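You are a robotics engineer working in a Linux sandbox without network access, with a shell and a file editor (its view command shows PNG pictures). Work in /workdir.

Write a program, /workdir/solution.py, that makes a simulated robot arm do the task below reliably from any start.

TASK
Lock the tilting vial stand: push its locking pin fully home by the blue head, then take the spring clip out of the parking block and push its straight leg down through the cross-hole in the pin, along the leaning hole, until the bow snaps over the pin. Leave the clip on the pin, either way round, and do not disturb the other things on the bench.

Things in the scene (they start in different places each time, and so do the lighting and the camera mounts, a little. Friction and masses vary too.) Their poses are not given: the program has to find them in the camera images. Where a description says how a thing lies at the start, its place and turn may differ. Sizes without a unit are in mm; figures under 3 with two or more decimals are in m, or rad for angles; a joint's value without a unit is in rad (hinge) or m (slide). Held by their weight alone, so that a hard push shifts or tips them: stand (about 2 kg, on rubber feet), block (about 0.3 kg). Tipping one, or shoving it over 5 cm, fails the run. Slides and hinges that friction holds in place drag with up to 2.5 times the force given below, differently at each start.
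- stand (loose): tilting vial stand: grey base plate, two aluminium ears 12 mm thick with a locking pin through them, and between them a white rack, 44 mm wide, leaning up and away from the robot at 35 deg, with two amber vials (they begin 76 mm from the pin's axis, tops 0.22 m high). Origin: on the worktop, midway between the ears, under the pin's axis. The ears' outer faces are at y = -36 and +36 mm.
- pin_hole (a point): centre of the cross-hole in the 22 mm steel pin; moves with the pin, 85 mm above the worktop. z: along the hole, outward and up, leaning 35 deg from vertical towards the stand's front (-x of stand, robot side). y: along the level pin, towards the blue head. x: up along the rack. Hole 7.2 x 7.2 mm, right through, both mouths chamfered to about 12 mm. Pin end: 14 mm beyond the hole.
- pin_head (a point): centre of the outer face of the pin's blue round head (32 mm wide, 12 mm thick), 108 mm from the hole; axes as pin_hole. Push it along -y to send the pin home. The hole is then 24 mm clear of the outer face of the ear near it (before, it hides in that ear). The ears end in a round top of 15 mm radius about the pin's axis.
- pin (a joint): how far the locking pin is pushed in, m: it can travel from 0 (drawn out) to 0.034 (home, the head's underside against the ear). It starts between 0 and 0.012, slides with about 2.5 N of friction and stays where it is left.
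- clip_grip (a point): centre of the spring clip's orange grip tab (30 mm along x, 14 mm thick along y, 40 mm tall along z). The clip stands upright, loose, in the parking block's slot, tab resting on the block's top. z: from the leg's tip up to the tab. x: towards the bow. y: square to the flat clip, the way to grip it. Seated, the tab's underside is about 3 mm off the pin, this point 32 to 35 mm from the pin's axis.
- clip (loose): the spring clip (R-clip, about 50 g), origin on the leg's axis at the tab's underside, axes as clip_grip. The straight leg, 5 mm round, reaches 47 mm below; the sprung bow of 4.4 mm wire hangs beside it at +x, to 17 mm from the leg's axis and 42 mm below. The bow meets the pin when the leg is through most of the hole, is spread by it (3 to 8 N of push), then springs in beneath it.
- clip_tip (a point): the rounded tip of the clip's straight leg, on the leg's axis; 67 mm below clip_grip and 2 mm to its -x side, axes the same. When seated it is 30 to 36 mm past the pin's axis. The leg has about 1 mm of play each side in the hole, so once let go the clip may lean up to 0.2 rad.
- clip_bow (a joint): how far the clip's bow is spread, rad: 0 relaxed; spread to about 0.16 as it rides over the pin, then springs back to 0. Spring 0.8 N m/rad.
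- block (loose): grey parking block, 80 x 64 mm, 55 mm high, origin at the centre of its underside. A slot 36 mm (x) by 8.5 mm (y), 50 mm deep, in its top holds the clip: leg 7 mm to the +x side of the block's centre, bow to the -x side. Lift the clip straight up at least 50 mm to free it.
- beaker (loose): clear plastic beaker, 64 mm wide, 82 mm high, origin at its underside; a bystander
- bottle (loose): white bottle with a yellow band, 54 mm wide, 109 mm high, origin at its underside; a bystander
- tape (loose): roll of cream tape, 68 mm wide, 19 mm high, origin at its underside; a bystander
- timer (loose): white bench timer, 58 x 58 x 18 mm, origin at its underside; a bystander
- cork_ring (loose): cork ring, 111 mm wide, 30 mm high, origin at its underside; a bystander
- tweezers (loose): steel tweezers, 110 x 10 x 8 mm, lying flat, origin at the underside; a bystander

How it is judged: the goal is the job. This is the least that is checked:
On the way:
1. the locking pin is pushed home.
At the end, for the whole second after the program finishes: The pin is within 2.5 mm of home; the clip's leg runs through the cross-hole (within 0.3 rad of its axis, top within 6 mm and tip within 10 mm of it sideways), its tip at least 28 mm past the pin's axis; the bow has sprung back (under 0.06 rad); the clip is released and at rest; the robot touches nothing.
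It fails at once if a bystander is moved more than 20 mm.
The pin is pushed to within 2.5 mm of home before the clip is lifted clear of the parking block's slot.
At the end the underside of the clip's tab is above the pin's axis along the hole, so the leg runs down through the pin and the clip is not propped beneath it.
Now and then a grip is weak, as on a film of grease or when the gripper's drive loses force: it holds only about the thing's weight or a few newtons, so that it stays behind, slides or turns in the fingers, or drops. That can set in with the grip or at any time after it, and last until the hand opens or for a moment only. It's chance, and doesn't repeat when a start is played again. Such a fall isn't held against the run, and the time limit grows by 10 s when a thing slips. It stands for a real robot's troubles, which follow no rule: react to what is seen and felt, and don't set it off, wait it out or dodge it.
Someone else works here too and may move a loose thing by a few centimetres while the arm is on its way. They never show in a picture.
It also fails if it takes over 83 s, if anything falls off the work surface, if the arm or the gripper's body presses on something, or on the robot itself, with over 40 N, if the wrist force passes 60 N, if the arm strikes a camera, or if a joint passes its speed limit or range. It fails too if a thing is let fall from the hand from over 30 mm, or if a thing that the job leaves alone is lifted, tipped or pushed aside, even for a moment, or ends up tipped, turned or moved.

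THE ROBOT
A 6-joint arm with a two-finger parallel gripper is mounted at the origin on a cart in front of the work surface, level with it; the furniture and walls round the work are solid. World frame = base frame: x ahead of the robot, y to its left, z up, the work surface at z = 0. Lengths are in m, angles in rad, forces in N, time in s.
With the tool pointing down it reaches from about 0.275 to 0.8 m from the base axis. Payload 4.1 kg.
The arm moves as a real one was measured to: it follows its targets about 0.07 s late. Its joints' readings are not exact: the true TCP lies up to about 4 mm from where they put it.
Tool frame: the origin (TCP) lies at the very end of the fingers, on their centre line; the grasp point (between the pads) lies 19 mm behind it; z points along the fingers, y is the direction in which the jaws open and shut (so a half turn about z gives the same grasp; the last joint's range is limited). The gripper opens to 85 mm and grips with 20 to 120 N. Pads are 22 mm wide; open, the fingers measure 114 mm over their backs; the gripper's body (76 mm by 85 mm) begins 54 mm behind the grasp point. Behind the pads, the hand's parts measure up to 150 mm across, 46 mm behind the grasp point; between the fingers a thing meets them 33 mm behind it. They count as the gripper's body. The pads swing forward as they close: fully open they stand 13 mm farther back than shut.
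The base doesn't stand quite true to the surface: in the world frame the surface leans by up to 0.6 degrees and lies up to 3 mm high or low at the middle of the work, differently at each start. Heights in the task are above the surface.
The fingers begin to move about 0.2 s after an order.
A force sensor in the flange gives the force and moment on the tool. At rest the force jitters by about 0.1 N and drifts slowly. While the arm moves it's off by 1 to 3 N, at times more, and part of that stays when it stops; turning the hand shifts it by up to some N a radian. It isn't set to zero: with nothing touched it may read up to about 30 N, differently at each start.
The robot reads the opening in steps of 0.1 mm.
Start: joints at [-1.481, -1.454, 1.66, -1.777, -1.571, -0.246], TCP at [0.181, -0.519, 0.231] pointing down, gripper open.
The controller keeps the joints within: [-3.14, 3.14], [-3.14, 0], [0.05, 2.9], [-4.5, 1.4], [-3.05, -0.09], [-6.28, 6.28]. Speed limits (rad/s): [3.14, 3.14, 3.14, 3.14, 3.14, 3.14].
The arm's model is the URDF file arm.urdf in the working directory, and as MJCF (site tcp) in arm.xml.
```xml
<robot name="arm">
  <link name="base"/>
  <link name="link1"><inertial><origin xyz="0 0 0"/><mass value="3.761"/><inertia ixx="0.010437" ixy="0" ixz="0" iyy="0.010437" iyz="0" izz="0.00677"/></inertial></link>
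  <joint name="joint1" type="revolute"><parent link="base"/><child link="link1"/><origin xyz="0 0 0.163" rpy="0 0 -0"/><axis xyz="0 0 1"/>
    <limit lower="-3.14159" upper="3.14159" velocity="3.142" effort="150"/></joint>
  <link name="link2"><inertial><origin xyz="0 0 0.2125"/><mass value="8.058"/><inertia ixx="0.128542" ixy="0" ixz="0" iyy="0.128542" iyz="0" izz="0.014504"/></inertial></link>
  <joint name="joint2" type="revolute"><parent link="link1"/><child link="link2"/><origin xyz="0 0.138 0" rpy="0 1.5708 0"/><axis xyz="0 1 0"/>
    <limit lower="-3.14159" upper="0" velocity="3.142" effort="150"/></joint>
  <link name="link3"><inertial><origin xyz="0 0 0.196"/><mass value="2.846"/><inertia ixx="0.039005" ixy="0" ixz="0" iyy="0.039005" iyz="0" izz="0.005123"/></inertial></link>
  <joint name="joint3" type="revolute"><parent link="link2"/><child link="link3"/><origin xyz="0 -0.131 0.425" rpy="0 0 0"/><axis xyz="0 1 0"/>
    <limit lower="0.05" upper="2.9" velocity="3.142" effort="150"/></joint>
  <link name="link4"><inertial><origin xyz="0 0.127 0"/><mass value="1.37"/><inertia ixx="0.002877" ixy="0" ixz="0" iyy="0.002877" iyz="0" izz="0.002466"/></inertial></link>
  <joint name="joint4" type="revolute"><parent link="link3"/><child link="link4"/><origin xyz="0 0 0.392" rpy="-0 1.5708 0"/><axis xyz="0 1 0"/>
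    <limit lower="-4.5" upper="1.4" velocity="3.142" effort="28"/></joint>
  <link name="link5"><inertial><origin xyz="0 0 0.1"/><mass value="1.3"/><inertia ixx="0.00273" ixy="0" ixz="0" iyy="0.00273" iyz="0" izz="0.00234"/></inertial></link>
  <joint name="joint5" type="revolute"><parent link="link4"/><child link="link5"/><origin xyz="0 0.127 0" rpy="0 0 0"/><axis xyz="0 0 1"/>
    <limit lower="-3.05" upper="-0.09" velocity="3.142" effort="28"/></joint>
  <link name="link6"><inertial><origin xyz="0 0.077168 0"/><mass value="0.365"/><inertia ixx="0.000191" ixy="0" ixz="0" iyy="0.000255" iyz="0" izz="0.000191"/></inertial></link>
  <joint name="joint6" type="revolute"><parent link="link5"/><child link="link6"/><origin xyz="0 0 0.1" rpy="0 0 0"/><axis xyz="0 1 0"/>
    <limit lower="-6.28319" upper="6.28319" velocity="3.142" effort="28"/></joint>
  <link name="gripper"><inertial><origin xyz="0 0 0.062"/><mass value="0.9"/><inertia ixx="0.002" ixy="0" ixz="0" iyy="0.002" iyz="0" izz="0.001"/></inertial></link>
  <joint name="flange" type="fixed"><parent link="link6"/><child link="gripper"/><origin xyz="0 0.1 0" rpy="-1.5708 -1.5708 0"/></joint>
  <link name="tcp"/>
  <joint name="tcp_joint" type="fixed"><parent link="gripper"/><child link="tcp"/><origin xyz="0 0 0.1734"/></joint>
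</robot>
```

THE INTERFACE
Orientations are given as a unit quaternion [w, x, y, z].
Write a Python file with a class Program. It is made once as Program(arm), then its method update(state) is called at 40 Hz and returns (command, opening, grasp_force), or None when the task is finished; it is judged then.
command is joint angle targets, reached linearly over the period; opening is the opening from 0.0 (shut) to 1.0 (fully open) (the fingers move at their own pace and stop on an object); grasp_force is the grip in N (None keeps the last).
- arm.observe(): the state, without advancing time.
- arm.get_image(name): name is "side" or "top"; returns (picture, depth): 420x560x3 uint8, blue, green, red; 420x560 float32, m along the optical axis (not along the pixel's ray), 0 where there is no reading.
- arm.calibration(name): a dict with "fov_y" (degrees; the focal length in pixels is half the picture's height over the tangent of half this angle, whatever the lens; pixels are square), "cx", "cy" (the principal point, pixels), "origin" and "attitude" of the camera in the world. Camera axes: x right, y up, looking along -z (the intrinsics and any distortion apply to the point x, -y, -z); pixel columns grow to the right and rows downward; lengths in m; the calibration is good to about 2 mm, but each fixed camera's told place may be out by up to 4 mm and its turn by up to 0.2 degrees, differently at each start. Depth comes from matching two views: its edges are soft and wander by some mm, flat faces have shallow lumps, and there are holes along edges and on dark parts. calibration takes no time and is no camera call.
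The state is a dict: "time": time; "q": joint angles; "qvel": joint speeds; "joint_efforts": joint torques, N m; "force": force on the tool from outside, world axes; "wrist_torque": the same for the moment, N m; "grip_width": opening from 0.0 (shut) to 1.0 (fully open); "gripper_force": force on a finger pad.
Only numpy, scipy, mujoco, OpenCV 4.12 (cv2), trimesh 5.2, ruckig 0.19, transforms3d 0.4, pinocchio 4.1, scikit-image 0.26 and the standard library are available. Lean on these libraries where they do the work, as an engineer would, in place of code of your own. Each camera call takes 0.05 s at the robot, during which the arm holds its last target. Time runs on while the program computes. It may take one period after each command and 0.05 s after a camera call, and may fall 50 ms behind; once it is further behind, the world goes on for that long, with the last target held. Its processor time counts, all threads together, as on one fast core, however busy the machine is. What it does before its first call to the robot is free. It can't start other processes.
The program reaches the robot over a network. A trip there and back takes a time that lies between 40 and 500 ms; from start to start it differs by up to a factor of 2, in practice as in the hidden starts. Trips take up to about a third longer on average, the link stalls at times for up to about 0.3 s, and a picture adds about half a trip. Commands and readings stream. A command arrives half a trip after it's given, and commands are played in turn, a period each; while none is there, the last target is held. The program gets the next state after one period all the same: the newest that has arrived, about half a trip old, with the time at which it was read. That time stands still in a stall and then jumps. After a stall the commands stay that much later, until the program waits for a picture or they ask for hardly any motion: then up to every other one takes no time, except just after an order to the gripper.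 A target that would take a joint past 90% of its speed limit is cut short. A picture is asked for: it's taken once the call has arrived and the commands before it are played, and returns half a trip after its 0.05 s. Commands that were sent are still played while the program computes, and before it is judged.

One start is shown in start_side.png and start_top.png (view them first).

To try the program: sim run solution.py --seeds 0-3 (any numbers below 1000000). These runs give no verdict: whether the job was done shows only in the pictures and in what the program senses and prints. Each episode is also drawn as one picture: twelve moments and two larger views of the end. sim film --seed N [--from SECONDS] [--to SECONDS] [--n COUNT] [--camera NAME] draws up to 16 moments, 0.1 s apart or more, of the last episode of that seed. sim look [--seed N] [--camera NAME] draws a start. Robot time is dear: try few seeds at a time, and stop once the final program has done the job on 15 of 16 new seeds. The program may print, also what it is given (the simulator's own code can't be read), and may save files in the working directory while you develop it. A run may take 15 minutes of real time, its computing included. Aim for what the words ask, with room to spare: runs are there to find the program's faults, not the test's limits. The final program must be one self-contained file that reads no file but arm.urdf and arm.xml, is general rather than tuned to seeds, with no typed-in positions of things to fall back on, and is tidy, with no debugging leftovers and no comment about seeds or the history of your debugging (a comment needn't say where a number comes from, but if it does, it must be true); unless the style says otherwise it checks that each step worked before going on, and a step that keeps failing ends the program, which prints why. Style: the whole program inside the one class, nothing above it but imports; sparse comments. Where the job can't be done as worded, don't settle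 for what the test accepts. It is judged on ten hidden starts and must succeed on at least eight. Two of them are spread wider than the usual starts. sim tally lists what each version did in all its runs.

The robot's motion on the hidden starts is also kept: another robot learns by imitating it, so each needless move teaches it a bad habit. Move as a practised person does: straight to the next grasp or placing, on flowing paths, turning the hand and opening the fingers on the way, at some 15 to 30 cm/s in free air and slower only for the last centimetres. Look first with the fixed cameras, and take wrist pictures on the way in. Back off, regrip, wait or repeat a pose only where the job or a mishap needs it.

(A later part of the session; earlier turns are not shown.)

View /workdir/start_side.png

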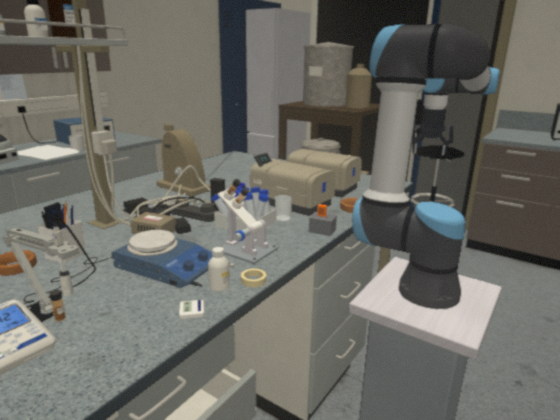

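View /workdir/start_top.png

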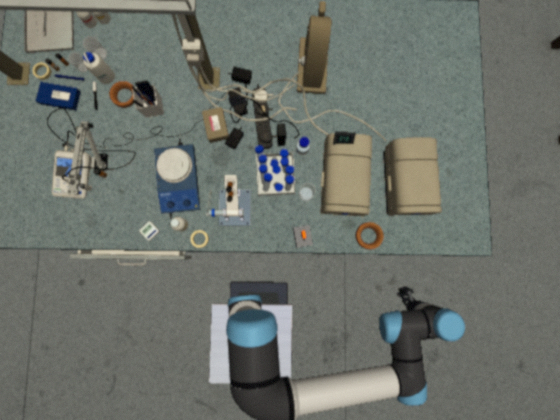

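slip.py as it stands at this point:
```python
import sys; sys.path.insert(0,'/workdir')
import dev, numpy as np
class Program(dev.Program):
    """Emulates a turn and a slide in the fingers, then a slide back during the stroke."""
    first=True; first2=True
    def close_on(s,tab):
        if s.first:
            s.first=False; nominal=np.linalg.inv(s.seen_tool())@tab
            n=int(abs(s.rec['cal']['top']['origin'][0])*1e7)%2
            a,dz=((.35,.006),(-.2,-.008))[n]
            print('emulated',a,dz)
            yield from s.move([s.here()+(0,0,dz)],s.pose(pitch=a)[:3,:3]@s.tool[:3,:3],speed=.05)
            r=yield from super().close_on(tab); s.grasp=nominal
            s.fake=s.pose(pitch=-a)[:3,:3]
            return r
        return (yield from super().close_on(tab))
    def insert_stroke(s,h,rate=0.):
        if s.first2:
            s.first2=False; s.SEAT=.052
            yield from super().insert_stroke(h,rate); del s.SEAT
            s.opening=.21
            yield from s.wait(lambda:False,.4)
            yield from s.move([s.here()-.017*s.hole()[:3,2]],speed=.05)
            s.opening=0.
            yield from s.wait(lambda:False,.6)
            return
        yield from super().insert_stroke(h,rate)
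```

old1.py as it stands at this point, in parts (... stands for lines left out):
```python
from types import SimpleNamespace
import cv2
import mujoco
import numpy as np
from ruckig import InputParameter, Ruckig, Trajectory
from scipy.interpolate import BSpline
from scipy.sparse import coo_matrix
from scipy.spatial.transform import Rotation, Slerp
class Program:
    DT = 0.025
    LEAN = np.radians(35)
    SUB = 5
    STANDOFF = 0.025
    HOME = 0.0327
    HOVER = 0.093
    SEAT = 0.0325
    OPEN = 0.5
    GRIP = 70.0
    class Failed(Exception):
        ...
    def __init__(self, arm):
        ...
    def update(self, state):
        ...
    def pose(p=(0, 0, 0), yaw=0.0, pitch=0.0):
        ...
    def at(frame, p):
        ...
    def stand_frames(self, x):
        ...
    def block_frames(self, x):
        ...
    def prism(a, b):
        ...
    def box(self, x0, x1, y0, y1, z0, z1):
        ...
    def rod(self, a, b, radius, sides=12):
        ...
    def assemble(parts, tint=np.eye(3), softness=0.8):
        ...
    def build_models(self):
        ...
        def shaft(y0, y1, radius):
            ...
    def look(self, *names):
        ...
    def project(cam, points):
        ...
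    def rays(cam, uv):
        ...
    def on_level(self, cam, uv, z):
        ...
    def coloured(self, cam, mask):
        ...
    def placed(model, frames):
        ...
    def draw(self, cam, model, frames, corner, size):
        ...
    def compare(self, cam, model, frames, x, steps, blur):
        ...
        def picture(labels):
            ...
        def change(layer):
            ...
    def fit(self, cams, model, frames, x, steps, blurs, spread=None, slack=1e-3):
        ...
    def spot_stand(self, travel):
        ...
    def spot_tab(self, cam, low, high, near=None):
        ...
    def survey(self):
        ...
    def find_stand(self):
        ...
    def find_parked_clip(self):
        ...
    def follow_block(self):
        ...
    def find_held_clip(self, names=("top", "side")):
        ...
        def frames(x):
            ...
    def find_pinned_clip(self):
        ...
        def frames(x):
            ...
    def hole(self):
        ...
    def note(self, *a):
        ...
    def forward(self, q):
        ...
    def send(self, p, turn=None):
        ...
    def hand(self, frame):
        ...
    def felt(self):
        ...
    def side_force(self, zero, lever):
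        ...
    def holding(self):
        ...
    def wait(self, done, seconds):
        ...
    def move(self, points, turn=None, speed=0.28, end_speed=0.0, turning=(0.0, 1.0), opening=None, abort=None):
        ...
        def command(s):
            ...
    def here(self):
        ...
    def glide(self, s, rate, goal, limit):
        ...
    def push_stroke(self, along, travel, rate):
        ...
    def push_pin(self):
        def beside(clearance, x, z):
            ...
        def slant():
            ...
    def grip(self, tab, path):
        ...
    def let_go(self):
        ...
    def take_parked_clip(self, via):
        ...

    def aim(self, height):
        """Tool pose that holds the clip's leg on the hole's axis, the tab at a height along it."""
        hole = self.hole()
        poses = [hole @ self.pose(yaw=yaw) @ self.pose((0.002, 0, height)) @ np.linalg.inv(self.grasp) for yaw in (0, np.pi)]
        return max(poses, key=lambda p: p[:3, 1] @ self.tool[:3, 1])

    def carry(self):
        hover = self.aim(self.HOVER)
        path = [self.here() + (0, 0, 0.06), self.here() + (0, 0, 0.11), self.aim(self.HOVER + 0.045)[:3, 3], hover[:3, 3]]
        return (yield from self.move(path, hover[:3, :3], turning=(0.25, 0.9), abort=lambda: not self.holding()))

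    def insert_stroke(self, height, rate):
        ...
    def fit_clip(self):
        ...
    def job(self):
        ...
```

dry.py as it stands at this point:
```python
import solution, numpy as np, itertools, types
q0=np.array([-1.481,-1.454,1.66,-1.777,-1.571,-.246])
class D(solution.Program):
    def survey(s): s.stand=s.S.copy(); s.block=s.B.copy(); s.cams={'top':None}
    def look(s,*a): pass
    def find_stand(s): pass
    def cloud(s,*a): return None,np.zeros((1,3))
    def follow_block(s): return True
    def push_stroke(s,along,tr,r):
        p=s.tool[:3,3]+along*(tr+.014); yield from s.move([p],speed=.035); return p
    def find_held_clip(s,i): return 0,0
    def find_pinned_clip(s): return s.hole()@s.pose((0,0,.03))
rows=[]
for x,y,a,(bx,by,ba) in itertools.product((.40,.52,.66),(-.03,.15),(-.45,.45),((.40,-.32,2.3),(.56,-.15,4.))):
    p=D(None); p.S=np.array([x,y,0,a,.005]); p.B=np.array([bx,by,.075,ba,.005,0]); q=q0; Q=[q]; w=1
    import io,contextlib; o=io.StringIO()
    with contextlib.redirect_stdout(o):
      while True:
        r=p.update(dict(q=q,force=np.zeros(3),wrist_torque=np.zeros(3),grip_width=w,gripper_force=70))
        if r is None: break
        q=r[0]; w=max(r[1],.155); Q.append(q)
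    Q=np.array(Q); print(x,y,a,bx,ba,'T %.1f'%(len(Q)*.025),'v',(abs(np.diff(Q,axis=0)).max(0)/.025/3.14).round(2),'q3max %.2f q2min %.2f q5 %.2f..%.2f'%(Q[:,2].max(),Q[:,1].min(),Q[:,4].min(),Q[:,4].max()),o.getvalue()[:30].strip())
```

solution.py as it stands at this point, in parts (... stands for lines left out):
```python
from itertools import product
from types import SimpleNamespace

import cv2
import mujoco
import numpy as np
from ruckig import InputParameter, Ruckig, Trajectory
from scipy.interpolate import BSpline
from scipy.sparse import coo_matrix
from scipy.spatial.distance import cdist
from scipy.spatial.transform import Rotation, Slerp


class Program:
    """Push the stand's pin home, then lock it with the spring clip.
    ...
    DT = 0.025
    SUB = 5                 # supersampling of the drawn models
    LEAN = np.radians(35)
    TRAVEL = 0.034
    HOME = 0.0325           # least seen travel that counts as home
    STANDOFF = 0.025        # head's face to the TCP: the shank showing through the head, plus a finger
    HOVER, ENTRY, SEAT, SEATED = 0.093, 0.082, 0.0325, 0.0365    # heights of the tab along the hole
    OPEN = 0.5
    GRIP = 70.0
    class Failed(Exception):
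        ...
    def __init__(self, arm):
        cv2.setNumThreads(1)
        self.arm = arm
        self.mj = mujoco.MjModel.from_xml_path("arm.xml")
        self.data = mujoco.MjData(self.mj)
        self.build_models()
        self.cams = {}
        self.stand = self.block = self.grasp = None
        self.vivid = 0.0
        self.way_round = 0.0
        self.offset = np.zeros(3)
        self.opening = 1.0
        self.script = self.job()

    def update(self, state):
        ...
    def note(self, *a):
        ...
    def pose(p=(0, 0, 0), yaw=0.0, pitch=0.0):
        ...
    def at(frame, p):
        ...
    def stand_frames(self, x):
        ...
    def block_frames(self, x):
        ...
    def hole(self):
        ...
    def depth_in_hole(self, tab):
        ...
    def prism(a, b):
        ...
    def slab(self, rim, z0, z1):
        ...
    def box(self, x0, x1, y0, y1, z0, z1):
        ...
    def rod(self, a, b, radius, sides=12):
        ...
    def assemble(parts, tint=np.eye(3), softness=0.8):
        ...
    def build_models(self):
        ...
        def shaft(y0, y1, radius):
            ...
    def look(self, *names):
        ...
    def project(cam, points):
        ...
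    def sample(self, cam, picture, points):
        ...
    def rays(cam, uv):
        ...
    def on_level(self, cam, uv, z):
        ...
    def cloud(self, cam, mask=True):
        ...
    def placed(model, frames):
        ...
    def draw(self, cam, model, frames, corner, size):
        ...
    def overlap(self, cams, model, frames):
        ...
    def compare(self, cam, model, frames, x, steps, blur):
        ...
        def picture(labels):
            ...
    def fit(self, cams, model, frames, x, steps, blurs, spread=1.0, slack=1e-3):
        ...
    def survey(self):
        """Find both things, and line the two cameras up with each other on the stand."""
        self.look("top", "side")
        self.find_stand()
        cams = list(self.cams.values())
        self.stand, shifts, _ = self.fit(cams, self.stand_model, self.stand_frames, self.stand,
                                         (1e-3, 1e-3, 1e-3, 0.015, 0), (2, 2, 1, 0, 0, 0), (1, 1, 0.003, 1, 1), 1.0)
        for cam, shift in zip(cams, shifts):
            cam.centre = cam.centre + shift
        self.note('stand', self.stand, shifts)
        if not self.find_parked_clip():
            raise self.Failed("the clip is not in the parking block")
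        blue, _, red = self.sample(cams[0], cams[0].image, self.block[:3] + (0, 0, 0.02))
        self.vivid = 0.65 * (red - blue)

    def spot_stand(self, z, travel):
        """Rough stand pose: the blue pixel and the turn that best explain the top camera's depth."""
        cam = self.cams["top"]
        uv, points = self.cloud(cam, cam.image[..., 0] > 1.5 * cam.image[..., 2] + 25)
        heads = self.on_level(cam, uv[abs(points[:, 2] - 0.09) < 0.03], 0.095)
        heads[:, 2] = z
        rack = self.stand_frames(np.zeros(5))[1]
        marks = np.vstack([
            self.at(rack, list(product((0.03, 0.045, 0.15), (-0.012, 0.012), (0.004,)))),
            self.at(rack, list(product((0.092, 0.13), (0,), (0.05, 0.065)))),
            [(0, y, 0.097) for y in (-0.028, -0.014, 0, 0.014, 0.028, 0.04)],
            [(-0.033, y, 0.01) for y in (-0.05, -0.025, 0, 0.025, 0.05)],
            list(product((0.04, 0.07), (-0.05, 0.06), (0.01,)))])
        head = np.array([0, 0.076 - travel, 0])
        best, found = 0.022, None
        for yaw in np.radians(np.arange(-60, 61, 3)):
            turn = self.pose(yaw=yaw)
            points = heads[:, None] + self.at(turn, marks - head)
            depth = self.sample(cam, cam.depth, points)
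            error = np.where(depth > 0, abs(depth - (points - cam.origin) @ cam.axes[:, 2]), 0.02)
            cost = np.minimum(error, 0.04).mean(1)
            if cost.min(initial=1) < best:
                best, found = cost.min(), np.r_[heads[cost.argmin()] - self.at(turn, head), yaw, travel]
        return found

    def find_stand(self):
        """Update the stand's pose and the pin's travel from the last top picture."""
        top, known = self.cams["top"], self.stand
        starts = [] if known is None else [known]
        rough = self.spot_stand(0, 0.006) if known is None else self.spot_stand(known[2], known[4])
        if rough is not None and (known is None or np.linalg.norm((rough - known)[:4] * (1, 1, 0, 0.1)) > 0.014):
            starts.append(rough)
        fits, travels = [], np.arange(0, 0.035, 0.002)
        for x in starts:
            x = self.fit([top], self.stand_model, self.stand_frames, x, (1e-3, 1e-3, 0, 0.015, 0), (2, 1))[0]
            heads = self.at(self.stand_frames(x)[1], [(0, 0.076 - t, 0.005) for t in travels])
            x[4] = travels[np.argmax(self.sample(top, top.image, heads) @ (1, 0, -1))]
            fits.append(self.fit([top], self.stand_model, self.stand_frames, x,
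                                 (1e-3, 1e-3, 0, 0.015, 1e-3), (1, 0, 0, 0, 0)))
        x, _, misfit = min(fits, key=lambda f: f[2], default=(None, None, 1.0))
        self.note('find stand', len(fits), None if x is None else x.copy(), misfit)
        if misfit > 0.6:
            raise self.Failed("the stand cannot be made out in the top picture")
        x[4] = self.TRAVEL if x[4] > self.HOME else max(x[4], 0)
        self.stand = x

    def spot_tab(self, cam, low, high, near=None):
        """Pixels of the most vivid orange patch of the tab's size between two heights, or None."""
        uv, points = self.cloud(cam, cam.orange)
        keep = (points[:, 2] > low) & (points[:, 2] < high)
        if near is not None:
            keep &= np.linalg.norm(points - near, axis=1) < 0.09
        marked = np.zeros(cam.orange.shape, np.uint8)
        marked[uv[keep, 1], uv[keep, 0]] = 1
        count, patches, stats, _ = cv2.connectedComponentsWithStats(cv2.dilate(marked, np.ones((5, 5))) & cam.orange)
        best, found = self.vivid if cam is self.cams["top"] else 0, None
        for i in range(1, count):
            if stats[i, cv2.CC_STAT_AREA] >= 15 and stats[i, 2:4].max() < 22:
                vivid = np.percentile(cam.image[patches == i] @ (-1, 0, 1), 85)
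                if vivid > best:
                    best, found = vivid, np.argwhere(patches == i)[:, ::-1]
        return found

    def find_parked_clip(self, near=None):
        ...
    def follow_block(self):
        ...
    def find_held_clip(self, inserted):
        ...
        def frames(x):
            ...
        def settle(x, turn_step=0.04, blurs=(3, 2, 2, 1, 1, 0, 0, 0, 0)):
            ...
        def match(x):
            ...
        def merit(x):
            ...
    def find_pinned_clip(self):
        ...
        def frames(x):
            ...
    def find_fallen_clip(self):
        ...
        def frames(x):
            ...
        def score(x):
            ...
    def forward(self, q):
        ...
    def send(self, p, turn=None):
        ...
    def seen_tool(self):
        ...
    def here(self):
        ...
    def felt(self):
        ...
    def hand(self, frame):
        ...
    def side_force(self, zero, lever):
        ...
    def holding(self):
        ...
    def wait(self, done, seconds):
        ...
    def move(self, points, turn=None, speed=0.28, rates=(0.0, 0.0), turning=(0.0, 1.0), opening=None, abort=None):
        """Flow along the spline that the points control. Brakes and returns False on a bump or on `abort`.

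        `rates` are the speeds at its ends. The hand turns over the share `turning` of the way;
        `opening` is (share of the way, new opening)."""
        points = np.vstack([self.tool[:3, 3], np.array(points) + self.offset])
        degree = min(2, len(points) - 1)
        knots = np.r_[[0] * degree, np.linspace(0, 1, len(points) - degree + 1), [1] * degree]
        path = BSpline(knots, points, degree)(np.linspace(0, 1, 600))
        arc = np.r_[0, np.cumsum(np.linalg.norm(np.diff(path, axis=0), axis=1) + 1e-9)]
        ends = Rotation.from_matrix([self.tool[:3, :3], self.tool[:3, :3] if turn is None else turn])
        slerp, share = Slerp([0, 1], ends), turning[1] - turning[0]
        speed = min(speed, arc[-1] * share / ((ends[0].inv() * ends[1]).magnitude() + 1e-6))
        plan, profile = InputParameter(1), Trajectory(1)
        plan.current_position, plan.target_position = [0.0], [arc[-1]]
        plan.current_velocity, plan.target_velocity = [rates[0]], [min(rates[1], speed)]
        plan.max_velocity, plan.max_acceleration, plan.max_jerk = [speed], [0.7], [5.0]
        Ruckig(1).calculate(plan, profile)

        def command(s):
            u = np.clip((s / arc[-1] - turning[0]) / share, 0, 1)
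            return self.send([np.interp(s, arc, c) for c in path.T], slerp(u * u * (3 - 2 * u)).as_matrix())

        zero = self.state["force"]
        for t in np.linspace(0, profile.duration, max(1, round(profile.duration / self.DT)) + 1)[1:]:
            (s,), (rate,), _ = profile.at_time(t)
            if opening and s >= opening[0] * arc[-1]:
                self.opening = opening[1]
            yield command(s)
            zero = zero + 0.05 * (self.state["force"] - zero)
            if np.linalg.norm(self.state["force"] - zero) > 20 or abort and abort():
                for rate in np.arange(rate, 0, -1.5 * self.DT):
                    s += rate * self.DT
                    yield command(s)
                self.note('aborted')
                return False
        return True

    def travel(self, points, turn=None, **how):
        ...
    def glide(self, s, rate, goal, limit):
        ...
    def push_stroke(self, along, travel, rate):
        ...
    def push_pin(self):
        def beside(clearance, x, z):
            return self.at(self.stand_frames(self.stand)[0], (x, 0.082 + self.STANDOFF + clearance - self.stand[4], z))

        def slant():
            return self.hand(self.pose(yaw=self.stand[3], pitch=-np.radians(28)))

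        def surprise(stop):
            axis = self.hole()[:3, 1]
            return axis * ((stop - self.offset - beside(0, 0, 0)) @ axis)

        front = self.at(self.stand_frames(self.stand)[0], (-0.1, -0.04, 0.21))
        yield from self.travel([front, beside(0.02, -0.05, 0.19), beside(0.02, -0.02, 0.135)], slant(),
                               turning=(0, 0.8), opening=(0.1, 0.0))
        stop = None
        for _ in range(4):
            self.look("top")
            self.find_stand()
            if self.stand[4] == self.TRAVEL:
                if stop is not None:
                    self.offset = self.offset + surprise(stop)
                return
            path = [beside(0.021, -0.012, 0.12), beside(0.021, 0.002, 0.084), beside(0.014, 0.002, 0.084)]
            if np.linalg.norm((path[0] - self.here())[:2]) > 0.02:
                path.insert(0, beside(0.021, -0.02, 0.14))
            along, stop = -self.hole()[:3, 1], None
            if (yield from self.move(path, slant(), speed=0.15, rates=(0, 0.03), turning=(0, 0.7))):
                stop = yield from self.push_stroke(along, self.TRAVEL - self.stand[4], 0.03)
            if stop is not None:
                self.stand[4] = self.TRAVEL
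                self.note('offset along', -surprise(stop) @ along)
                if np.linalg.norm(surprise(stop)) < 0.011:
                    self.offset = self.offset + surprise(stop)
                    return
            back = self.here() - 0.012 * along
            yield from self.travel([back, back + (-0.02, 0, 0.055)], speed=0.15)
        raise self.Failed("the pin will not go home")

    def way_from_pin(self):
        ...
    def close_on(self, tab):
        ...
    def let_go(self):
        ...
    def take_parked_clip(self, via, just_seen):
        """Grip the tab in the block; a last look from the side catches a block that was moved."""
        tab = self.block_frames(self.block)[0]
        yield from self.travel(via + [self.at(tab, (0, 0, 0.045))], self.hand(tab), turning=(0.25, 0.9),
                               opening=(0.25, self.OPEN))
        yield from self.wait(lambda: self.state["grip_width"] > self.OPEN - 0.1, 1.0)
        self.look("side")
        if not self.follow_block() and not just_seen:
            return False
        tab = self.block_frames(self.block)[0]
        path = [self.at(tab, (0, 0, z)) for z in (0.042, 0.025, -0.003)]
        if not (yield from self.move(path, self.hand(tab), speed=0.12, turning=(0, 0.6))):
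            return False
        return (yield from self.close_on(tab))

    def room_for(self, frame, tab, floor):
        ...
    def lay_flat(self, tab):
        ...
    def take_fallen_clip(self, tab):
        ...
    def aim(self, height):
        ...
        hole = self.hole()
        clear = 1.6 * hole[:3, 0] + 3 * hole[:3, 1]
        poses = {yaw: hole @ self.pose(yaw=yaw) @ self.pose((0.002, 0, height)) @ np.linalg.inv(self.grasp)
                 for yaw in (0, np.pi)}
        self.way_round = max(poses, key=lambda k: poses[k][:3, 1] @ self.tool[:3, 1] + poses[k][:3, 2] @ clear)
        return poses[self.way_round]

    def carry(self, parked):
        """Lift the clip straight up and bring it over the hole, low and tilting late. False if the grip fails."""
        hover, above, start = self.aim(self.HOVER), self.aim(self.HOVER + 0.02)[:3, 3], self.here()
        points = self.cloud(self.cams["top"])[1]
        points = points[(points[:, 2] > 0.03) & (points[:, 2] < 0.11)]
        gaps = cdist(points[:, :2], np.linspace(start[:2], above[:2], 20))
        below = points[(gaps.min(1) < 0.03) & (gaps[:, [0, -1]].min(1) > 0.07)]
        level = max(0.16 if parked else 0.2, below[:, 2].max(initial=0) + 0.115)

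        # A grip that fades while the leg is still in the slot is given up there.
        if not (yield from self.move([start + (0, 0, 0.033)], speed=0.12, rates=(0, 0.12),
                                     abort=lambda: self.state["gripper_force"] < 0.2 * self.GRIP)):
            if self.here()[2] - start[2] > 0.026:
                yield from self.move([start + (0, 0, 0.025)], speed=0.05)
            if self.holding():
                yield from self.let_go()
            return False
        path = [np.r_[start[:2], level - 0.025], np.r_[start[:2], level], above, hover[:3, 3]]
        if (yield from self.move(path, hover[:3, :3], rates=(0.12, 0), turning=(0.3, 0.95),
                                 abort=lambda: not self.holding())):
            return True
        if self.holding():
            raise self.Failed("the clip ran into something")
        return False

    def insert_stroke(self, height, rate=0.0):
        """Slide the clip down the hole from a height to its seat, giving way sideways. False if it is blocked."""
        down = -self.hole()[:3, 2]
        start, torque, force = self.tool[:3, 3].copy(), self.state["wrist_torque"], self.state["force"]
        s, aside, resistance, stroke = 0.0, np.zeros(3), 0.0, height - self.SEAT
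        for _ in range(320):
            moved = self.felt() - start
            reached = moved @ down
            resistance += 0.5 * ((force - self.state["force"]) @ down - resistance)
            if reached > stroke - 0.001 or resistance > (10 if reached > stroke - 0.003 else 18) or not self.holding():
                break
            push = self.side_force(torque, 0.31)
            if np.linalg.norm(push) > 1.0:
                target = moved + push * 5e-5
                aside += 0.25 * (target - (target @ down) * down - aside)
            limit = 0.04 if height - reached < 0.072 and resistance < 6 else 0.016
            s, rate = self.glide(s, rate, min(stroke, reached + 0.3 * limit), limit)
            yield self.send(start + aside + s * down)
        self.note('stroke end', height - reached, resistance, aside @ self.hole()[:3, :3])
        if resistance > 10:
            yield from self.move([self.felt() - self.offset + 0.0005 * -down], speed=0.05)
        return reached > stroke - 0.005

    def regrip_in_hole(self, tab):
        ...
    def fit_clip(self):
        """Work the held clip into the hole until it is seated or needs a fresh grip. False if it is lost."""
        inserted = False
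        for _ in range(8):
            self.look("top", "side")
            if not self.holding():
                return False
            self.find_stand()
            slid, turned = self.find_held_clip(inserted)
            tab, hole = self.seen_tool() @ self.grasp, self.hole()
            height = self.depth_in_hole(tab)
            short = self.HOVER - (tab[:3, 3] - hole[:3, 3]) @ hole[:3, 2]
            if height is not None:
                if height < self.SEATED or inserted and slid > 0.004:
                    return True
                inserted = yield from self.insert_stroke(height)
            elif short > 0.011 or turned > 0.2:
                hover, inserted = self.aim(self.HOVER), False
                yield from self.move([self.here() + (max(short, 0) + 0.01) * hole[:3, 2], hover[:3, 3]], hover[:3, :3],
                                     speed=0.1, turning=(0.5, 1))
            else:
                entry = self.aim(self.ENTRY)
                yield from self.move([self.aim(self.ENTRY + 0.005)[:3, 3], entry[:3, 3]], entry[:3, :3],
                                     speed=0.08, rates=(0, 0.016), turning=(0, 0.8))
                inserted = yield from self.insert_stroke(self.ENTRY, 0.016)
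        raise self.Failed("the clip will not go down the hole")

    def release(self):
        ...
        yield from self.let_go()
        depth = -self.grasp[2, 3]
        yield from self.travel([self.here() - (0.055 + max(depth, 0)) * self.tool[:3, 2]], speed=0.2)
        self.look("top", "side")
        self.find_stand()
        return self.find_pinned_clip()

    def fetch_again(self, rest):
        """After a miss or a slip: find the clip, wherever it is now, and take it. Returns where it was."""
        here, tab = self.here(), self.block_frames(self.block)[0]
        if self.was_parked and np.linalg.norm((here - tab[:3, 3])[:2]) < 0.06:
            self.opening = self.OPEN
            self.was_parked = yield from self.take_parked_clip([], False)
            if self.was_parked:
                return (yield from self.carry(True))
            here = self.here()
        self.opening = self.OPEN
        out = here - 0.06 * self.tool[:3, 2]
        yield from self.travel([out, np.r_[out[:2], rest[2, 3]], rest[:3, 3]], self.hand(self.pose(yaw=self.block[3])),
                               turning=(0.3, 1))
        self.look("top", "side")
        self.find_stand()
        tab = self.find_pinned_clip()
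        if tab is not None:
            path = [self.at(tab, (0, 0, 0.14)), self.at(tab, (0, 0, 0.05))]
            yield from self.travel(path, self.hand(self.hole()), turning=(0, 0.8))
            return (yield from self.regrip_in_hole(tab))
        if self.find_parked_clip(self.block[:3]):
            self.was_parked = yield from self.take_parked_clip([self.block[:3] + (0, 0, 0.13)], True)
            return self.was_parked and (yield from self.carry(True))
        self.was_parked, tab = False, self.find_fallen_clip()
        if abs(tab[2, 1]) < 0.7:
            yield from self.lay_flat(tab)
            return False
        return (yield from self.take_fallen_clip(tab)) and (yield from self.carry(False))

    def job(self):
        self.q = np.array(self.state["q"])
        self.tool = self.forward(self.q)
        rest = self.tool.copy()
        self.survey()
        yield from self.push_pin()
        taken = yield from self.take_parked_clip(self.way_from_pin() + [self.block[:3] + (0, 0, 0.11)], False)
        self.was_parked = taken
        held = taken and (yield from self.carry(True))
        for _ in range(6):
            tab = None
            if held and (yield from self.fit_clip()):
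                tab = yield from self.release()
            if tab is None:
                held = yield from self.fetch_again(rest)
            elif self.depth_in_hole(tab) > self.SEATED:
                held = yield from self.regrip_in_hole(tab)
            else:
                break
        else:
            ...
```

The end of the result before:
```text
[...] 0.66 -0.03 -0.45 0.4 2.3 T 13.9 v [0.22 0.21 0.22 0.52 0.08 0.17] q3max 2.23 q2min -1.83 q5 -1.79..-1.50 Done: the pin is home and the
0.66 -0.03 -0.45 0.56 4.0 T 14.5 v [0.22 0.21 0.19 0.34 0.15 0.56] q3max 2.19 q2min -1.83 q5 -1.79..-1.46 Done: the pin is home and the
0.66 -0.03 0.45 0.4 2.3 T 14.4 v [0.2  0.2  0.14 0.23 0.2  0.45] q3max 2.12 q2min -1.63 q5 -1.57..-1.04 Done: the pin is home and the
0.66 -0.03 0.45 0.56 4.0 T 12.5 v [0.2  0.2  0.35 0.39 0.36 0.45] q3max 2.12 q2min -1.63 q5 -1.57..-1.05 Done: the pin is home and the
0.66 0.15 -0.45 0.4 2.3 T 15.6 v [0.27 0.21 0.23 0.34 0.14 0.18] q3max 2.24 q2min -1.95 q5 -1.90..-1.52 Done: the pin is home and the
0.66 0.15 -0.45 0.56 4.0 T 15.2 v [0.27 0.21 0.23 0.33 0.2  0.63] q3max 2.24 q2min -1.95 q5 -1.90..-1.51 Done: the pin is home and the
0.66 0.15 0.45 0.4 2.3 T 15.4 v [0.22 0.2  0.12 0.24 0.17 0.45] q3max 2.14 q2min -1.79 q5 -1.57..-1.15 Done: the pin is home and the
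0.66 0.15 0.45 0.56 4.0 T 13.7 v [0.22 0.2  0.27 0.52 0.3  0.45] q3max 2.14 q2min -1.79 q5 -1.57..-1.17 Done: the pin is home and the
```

```bash
cd /workdir; sim run slip.py --seeds 1-2 | grep -v "find stand\|block"
```

```text
seed 1: ran (29.09 s, 1.63 s of it while the program computed)
  peaks (forces smoothed over 0.04 s; joint_speed as a share of its limit): {'wrist_N': 11.56, 'joint_speed': 0.51}
  printed:
    0.00 stand [ 0.5664  0.105  -0.0023  0.2225  0.0009] [-1.1705  0.5475  0.6626 -0.906 ]
    6.98 push 0.0152 0.0483 0.0493 4.0557 5.4266
    6.98 offset along -0.0012
    emulated 0.35 0.006
    11.24 grip 13.384 37.3864
    11.62 aborted
         11.32 z cmd 75.7 meas 75.0 w 12.6 gf 68.1 [ 5.8 -8.1 -3.8]
         11.37 z cmd 77.7 meas 75.0 w 12.6 gf 68.1 [ 5.8 -8.1 -4.1]
         11.42 z cmd 81.5 meas 75.0 w 12.6 gf 68.1 [ 5.4 -8.9 -7.3]
         11.47 z cmd 86.7 meas 75.4 w 12.6 gf 68.2 [  5.6 -10.6  -9.7]
         11.52 z cmd 92.5 meas 76.7 w 13.7 gf 12.1 [  5.5 -10.8  -9.9]
         11.57 z cmd 95.6 meas 79.5 w 13.9 gf 2.3 [  5.  -10.4  -9.9]
    14.15 grip 12.7918 69.1289
    16.12 held [-0.0027 -0.0003 -0.0005 -0.0017 -0.0019  0.0059] 0.6531
    16.12 tab in hole frame [-0.0066  0.0002  0.0955]
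    18.48 stroke end 0.0529 2.2608 [0. 0. 0.]
    20.03 held [-0.0028 -0.0002 -0.0035 -0.0086 -0.0151  0.1313] 0.7022
    20.03 held again [-0.0029 -0.0003 -0.0034 -0.0087 -0.0162  0.1474] 0.7183
    20.03 tab in hole frame [-0.0129 -0.0003  0.0539]
    21.99 pinned [-0.0127 -0.0001  0.0551 -0.168 ] 0.8645
    23.88 grip 12.6734 70.5847
    23.88 held [-0.0029 -0.0002  0.0003  0.0028 -0.002   0.0079] 0.672
    23.88 tab in hole frame [-0.0128 -0.0001  0.0571]
    25.46 stroke end 0.0332 2.1563 [ 0.0036 -0.0003 -0.    ]
    25.46 held [-0.0027 -0.0002 -0.0001  0.0027  0.0003 -0.0137] 0.6669
    25.46 tab in hole frame [-0.0091 -0.0002  0.0328]
    27.11 pinned [-0.0076 -0.002   0.0283 -0.133 ] 0.8529
    Done: the pin is home and the clip is seated on it.
    rec 35118
seed 2: ran (31.5 s, 2.25 s of it while the program computed)
  peaks (forces smoothed over 0.04 s; joint_speed as a share of its limit): {'wrist_N': 11.89, 'joint_speed': 0.82}; upsets: ['stand was moved 19 mm at 3.9 s']
  printed:
    0.00 stand [ 0.4812  0.0584 -0.0024 -0.2126  0.0068] [0.5706 0.349  0.3721 0.2782]
    7.16 push 0.019 0.0461 0.0473 5.0345 5.8709
    7.16 offset along -0.005
    emulated -0.2 -0.008
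    11.04 grip 13.1471 70.2371
    12.88 held [-0.0006 -0.0003  0.0023  0.001  -0.0111 -0.1736] 0.653
    12.88 held again [-0.0006 -0.0003  0.0023  0.001  -0.0111 -0.1736] 0.653
    12.88 tab in hole frame [-0.0027  0.0001  0.1019]
    15.60 stroke end 0.0527 3.7051 [ 0.0006 -0.     -0.    ]
    17.15 held [-0.0013 -0.0003 -0.0043 -0.0037 -0.0018  0.1164] 0.4802
    17.15 held again [-0.0007 -0.0002 -0.004  -0.0113 -0.0184  0.3752] 0.5672
    17.15 tab in hole frame [-0.0175 -0.0004  0.0544]
    19.15 pinned [-0.0131  0.0008  0.0548 -0.1728] 0.8563
    21.07 grip 12.7918 71.6593
    21.07 held [ 0.0009 -0.      0.0052 -0.0005 -0.0061  0.0242] 0.6762
    21.07 tab in hole frame [-0.0136  0.001   0.0555]
    22.55 stroke end 0.0333 1.7805 [ 0.0001 -0.0003  0.    ]
    22.55 held [-0.0008 -0.0004 -0.0012  0.0016 -0.0096 -0.1153] 0.4926
    22.55 held again [ 0.0006 -0.0003  0.0011 -0.0053 -0.0235  0.1458] 0.5829
    22.55 tab in hole frame [-0.0174  0.0007  0.055 ]
    24.60 pinned [-0.013   0.002   0.0552 -0.1971] 0.8764
    26.45 grip 12.7918 71.5998
    26.45 held [ 0.0004 -0.0001  0.0047 -0.0012 -0.006   0.0128] 0.6941
    26.45 tab in hole frame [-0.014   0.0022  0.0561]
    27.95 stroke end 0.0333 3.3258 [ 0.0031 -0.0008 -0.    ]
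    27.95 held [ 0.0011 -0.0004  0.0044 -0.0001 -0.0072  0.007 ] 0.64
    27.95 tab in hole frame [-0.01    0.0013  0.0348]
    29.67 pinned [-0.0076  0.0008  0.0278 -0.1608] 0.8613
    Done: the pin is home and the clip is seated on it.
    rec 37409
seed 1 drawn, picture: /workdir/pics/film_38_1.png
seed 2 drawn, picture: /workdir/pics/film_38_2.png
2 run
```

```bash
cd /workdir; python - <<'E'
s=open('solution.py').read()
def rep(a,b):
    global s
    assert s.count(a)==1,(s.count(a),a); s=s.replace(a,b)
rep('''        arc = np.r_[0, np.cumsum(np.linalg.norm(np.diff(path, axis=0), axis=1) + 1e-9)]
''','''        steps = np.diff(path, axis=0)
        lengths = np.linalg.norm(steps, axis=1) + 1e-9
        bends = np.linalg.norm(np.gradient(steps / lengths[:, None], axis=0), axis=1) / lengths
        # Tight bends count as longer than they are, which slows the hand in them.
        stretch = gaussian_filter1d(np.clip(speed * np.sqrt(bends), 1, 4), 15)
        arc = np.r_[0, np.cumsum(lengths * stretch)]
''')
rep("plan.current_velocity, plan.target_velocity = [rates[0]], [min(rates[1], speed)]","plan.current_velocity, plan.target_velocity = [rates[0] * stretch[0]], [min(rates[1] * stretch[-1], speed)]")
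rep("from scipy.sparse","from scipy.ndimage import gaussian_filter1d\nfrom scipy.sparse")
rep("path = [np.r_[start[:2], level - 0.025], np.r_[start[:2], level], above","path = [start + (0, 0, 0.045), np.r_[start[:2], level], above")
rep("        down = -self.hole()[:3, 2]\n","        down = -(self.tool @ self.grasp)[:3, 2]\n")
# stand re-check
rep("def spot_stand(self, z, travel):","def spot_stand(self, known):")
rep('''        heads = self.on_level(cam, uv[abs(points[:, 2] - 0.09) < 0.03], 0.095)
        heads[:, 2] = z
''','''        heads = self.on_level(cam, uv[abs(points[:, 2] - 0.09) < 0.03], 0.095)
        heads[:, 2], travel = (0, 0.006) if known is None else known[[2, 4]]
        if known is not None:
            heads = heads[np.linalg.norm(heads - known[:3], axis=1) < 0.17]
''')
rep("        rough = self.spot_stand(0, 0.006) if known is None else self.spot_stand(known[2], known[4])\n","        rough = self.spot_stand(known)\n")
a=s.index("            x[4] = travels[np.argmax"); b=s.index("    def spot_tab")
s=s[:a]+'''            blueness = self.sample(top, top.image, heads) @ (1, 0, -1)
            if blueness.max() > 60:
                x[4] = travels[blueness.argmax()]
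                fits.append(self.fit([top], self.stand_model, self.stand_frames, x,
                                     (1e-3, 1e-3, 0, 0.015, 1e-3), (1, 0, 0, 0, 0)))
        x, _, misfit = min(fits, key=lambda f: f[2], default=(None, None, 1.0))
        self.note('find stand', len(fits), None if x is None else x.copy(), misfit)
        if misfit > 0.55:
            return False
        x[4] = self.TRAVEL if x[4] > self.HOME else max(x[4], 0)
        self.stand = x
        return True

    def need_stand(self):
        if not self.find_stand():
            raise self.Failed("the stand cannot be made out in the top picture")

'''+s[b:]
rep('''from the last top picture."""''','''from the last top picture. False if it is hidden."""''')
rep('''        self.look("top", "side")
        self.find_stand()
        cams = list''','''        self.look("top", "side")
        self.need_stand()
        cams = list''')
rep('''            self.look("top")
            self.find_stand()''','''            self.look("top")
            self.need_stand()''')
rep('''        self.look("top", "side")
        self.find_stand()
        tab = self.find_pinned_clip()''','''        self.look("top", "side")
        self.need_stand()
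        tab = self.find_pinned_clip()''')
# parked bookkeeping
rep('''        if not self.follow_block() and not just_seen:
            return False
''','''        self.parked = self.follow_block() or just_seen
        if not self.parked:
            return False
''')
rep('''        if not (yield from self.move(path, self.hand(tab), speed=0.12, turning=(0, 0.6))):
            return False
        return (yield from self.close_on(tab))
''','''        if not (yield from self.move(path, self.hand(tab), speed=0.12, turning=(0, 0.6))):
            return False
        return (yield from self.close_on(tab)) and (yield from self.carry())
''')
rep('''"""Grip the tab in the block; a last look''','''"""Take the clip from the block to the hole; a last look''')
rep("def carry(self, parked):","def carry(self):"); rep("0.16 if parked else","0.16 if self.parked else")
a=s.index("    def fetch_again"); 
s=s[:a]+'''    def fetch_again(self, rest):
        """After a miss or a slip: find the clip, wherever it is now, and take it. False if that fails too."""
        self.opening = self.OPEN
        if self.parked and np.linalg.norm((self.here() - self.block[:3])[:2]) < 0.06:
            return (yield from self.take_parked_clip([], False))
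        out = self.here() - 0.06 * self.tool[:3, 2]
        upright = self.hand(self.pose(yaw=self.block[3]))
        yield from self.travel([out, np.r_[out[:2], rest[2]], rest], upright, turning=(0.3, 1))
        self.look("top", "side")
        self.need_stand()
        self.parked, tab = False, self.find_pinned_clip()
        if tab is not None:
            path = [self.at(tab, (0, 0, z)) for z in (0.14, 0.05)]
            yield from self.travel(path, self.hand(self.hole()), turning=(0, 0.8))
            return (yield from self.regrip_in_hole(tab))
        if self.find_parked_clip(self.block[:3]):
            return (yield from self.take_parked_clip([self.block[:3] + (0, 0, 0.13)], True))
        tab = self.find_fallen_clip()
        if abs(tab[2, 1]) < 0.7:
            yield from self.lay_flat(tab)
            return False
        return (yield from self.take_fallen_clip(tab)) and (yield from self.carry())

    def job(self):
        self.q = np.array(self.state["q"])
        self.tool = self.forward(self.q)
        rest = self.here()
        self.survey()
        yield from self.push_pin()
        held = yield from self.take_parked_clip(self.way_from_pin() + [self.block[:3] + (0, 0, 0.11)], False)
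        for tries_left in range(6, -1, -1):
            tab = None
            if held and (yield from self.fit_clip()):
                tab = yield from self.release()
            if tab is not None and self.depth_in_hole(tab) < self.SEATED:
                break
            if not tries_left:
                raise self.Failed("the clip could not be put on the pin")
            held = yield from (self.fetch_again(rest) if tab is None else self.regrip_in_hole(tab))
        if self.stand[4] < self.TRAVEL:
            yield from self.push_pin()
            yield from self.travel(self.way_from_pin()[:2])
        print("Done: the pin is home and the clip is seated on it.")
'''
rep("        self.way_round = 0.0\n","        self.way_round = 0.0\n        self.parked = True\n")
open('solution.py','w').write(s)
s=open('dry.py').read()
s=s.replace("def find_stand(s): pass","def find_stand(s): return True").replace("q=r[0];","X.append(p.tool[:3,3].copy()); q=r[0];").replace("Q=[q];","Q=[q]; X=[];").replace("(.40,.52,.66),(-.03,.15),(-.45,.45)","(.48,),(.06,),(.1,)")
s+="""    V=np.diff(X,axis=0)/.025; A=np.linalg.norm(np.diff(V,axis=0),axis=1)/.025
    print(' '.join('%d'%(v*100) for v in np.linalg.norm(V,axis=1)[::4])); print(' '.join('%.1f'%A[i:i+4].max() for i in range(0,len(A),4)))
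"""
open('dry2.py','w').write(s)
E
python dry2.py
```

```text
0.48 0.06 0.1 0.4 2.3 T 14.2 v [0.38 0.28 0.24 0.31 0.2  0.34] q3max 2.58 q2min -2.29 q5 -1.57..-1.18 Done: the pin is home and the
0 4 11 18 25 28 28 28 28 28 28 28 28 28 28 28 28 28 28 28 28 28 28 28 28 28 28 28 27 20 14 8 1 0 3 10 14 15 11 3 0 3 3 3 3 3 3 3 3 3 3 3 3 0 0 1 5 13 25 23 20 24 27 27 27 27 27 27 27 27 27 27 27 27 27 27 26 19 12 7 2 0 2 8 12 12 9 3 0 1 6 11 12 12 16 9 13 23 23 23 23 23 23 23 23 23 23 23 23 16 5 2 0 0 3 5 2 1 1 1 1 1 1 2 4 4 4 4 3 3 4 4 3 1 0 3 10 15 15 10 3 0
0.6 0.7 0.7 0.7 0.4 0.0 0.0 0.0 0.0 0.0 0.0 0.0 0.0 0.0 0.0 0.0 0.0 0.0 0.0 0.0 0.0 0.0 0.0 0.1 0.2 0.4 0.6 0.9 1.1 0.9 0.7 0.7 0.4 0.5 0.7 0.6 0.1 1.3 1.6 1.2 0.4 0.1 0.0 0.0 0.0 0.0 0.0 0.0 0.0 0.0 0.0 0.0 0.4 0.2 0.3 0.4 1.2 1.6 0.9 1.3 1.2 1.1 0.5 0.2 0.1 0.1 0.0 0.0 0.0 0.0 0.0 0.1 0.2 0.3 0.4 0.8 1.1 1.0 0.6 0.5 0.4 0.4 0.7 0.6 0.0 0.4 0.7 0.5 0.3 0.7 0.7 0.2 0.1 0.6 2.1 1.3 1.4 0.3 0.1 0.1 0.0 0.0 0.0 0.0 0.0 0.1 0.1 0.2 1.4 1.5 0.5 0.2 0.1 0.5 0.4 0.4 0.2 0.0 0.0 0.0 0.0 0.0 0.3 0.3 0.0 0.0 0.0 0.0 0.0 0.0 0.0 0.1 0.1 0.6 0.5 0.7 0.7 0.2 0.7 0.7 0.5
0.48 0.06 0.1 0.56 4.0 T 13.5 v [0.38 0.28 0.36 0.32 0.21 0.5 ] q3max 2.58 q2min -2.29 q5 -1.57..-1.20 Done: the pin is home and the
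0 4 11 18 25 28 28 28 28 28 28 28 28 28 28 28 28 28 28 28 28 28 28 28 28 28 28 28 27 20 14 8 1 0 3 10 14 15 11 3 0 3 3 3 3 3 3 3 3 3 3 3 3 0 0 1 5 12 25 23 19 24 27 27 27 27 27 27 27 27 27 26 21 16 12 6 0 0 4 10 12 11 6 1 0 3 9 12 12 13 17 8 12 19 19 19 19 19 19 19 19 16 7 3 1 0 0 4 4 1 1 1 1 1 1 1 3 3 3 4 3 3 4 3 3 2 1 0 4 11 15 14 8 1
0.6 0.7 0.7 0.7 0.4 0.0 0.0 0.0 0.0 0.0 0.0 0.0 0.0 0.0 0.0 0.0 0.0 0.0 0.0 0.0 0.0 0.0 0.0 0.1 0.2 0.4 0.6 0.9 1.1 0.9 0.7 0.7 0.4 0.5 0.7 0.6 0.1 1.3 1.6 1.2 0.4 0.1 0.0 0.0 0.0 0.0 0.0 0.0 0.0 0.0 0.0 0.0 0.4 0.2 0.3 0.4 1.1 1.6 0.9 1.3 1.2 1.1 0.5 0.4 0.4 0.4 0.4 0.3 0.3 0.5 0.9 1.1 1.0 0.7 0.6 0.7 0.2 0.7 0.7 0.3 0.2 0.7 0.7 0.3 0.5 0.7 0.4 0.0 0.4 0.6 1.7 0.8 0.9 0.3 0.1 0.1 0.1 0.0 0.1 0.1 0.8 1.1 0.7 0.3 0.2 0.1 0.5 0.3 0.4 0.1 0.0 0.0 0.0 0.0 0.0 0.3 0.3 0.0 0.0 0.0 0.0 0.0 0.0 0.1 0.1 0.1 0.6 0.6 0.7 0.6 0.3 0.7 0.7 0.4
```

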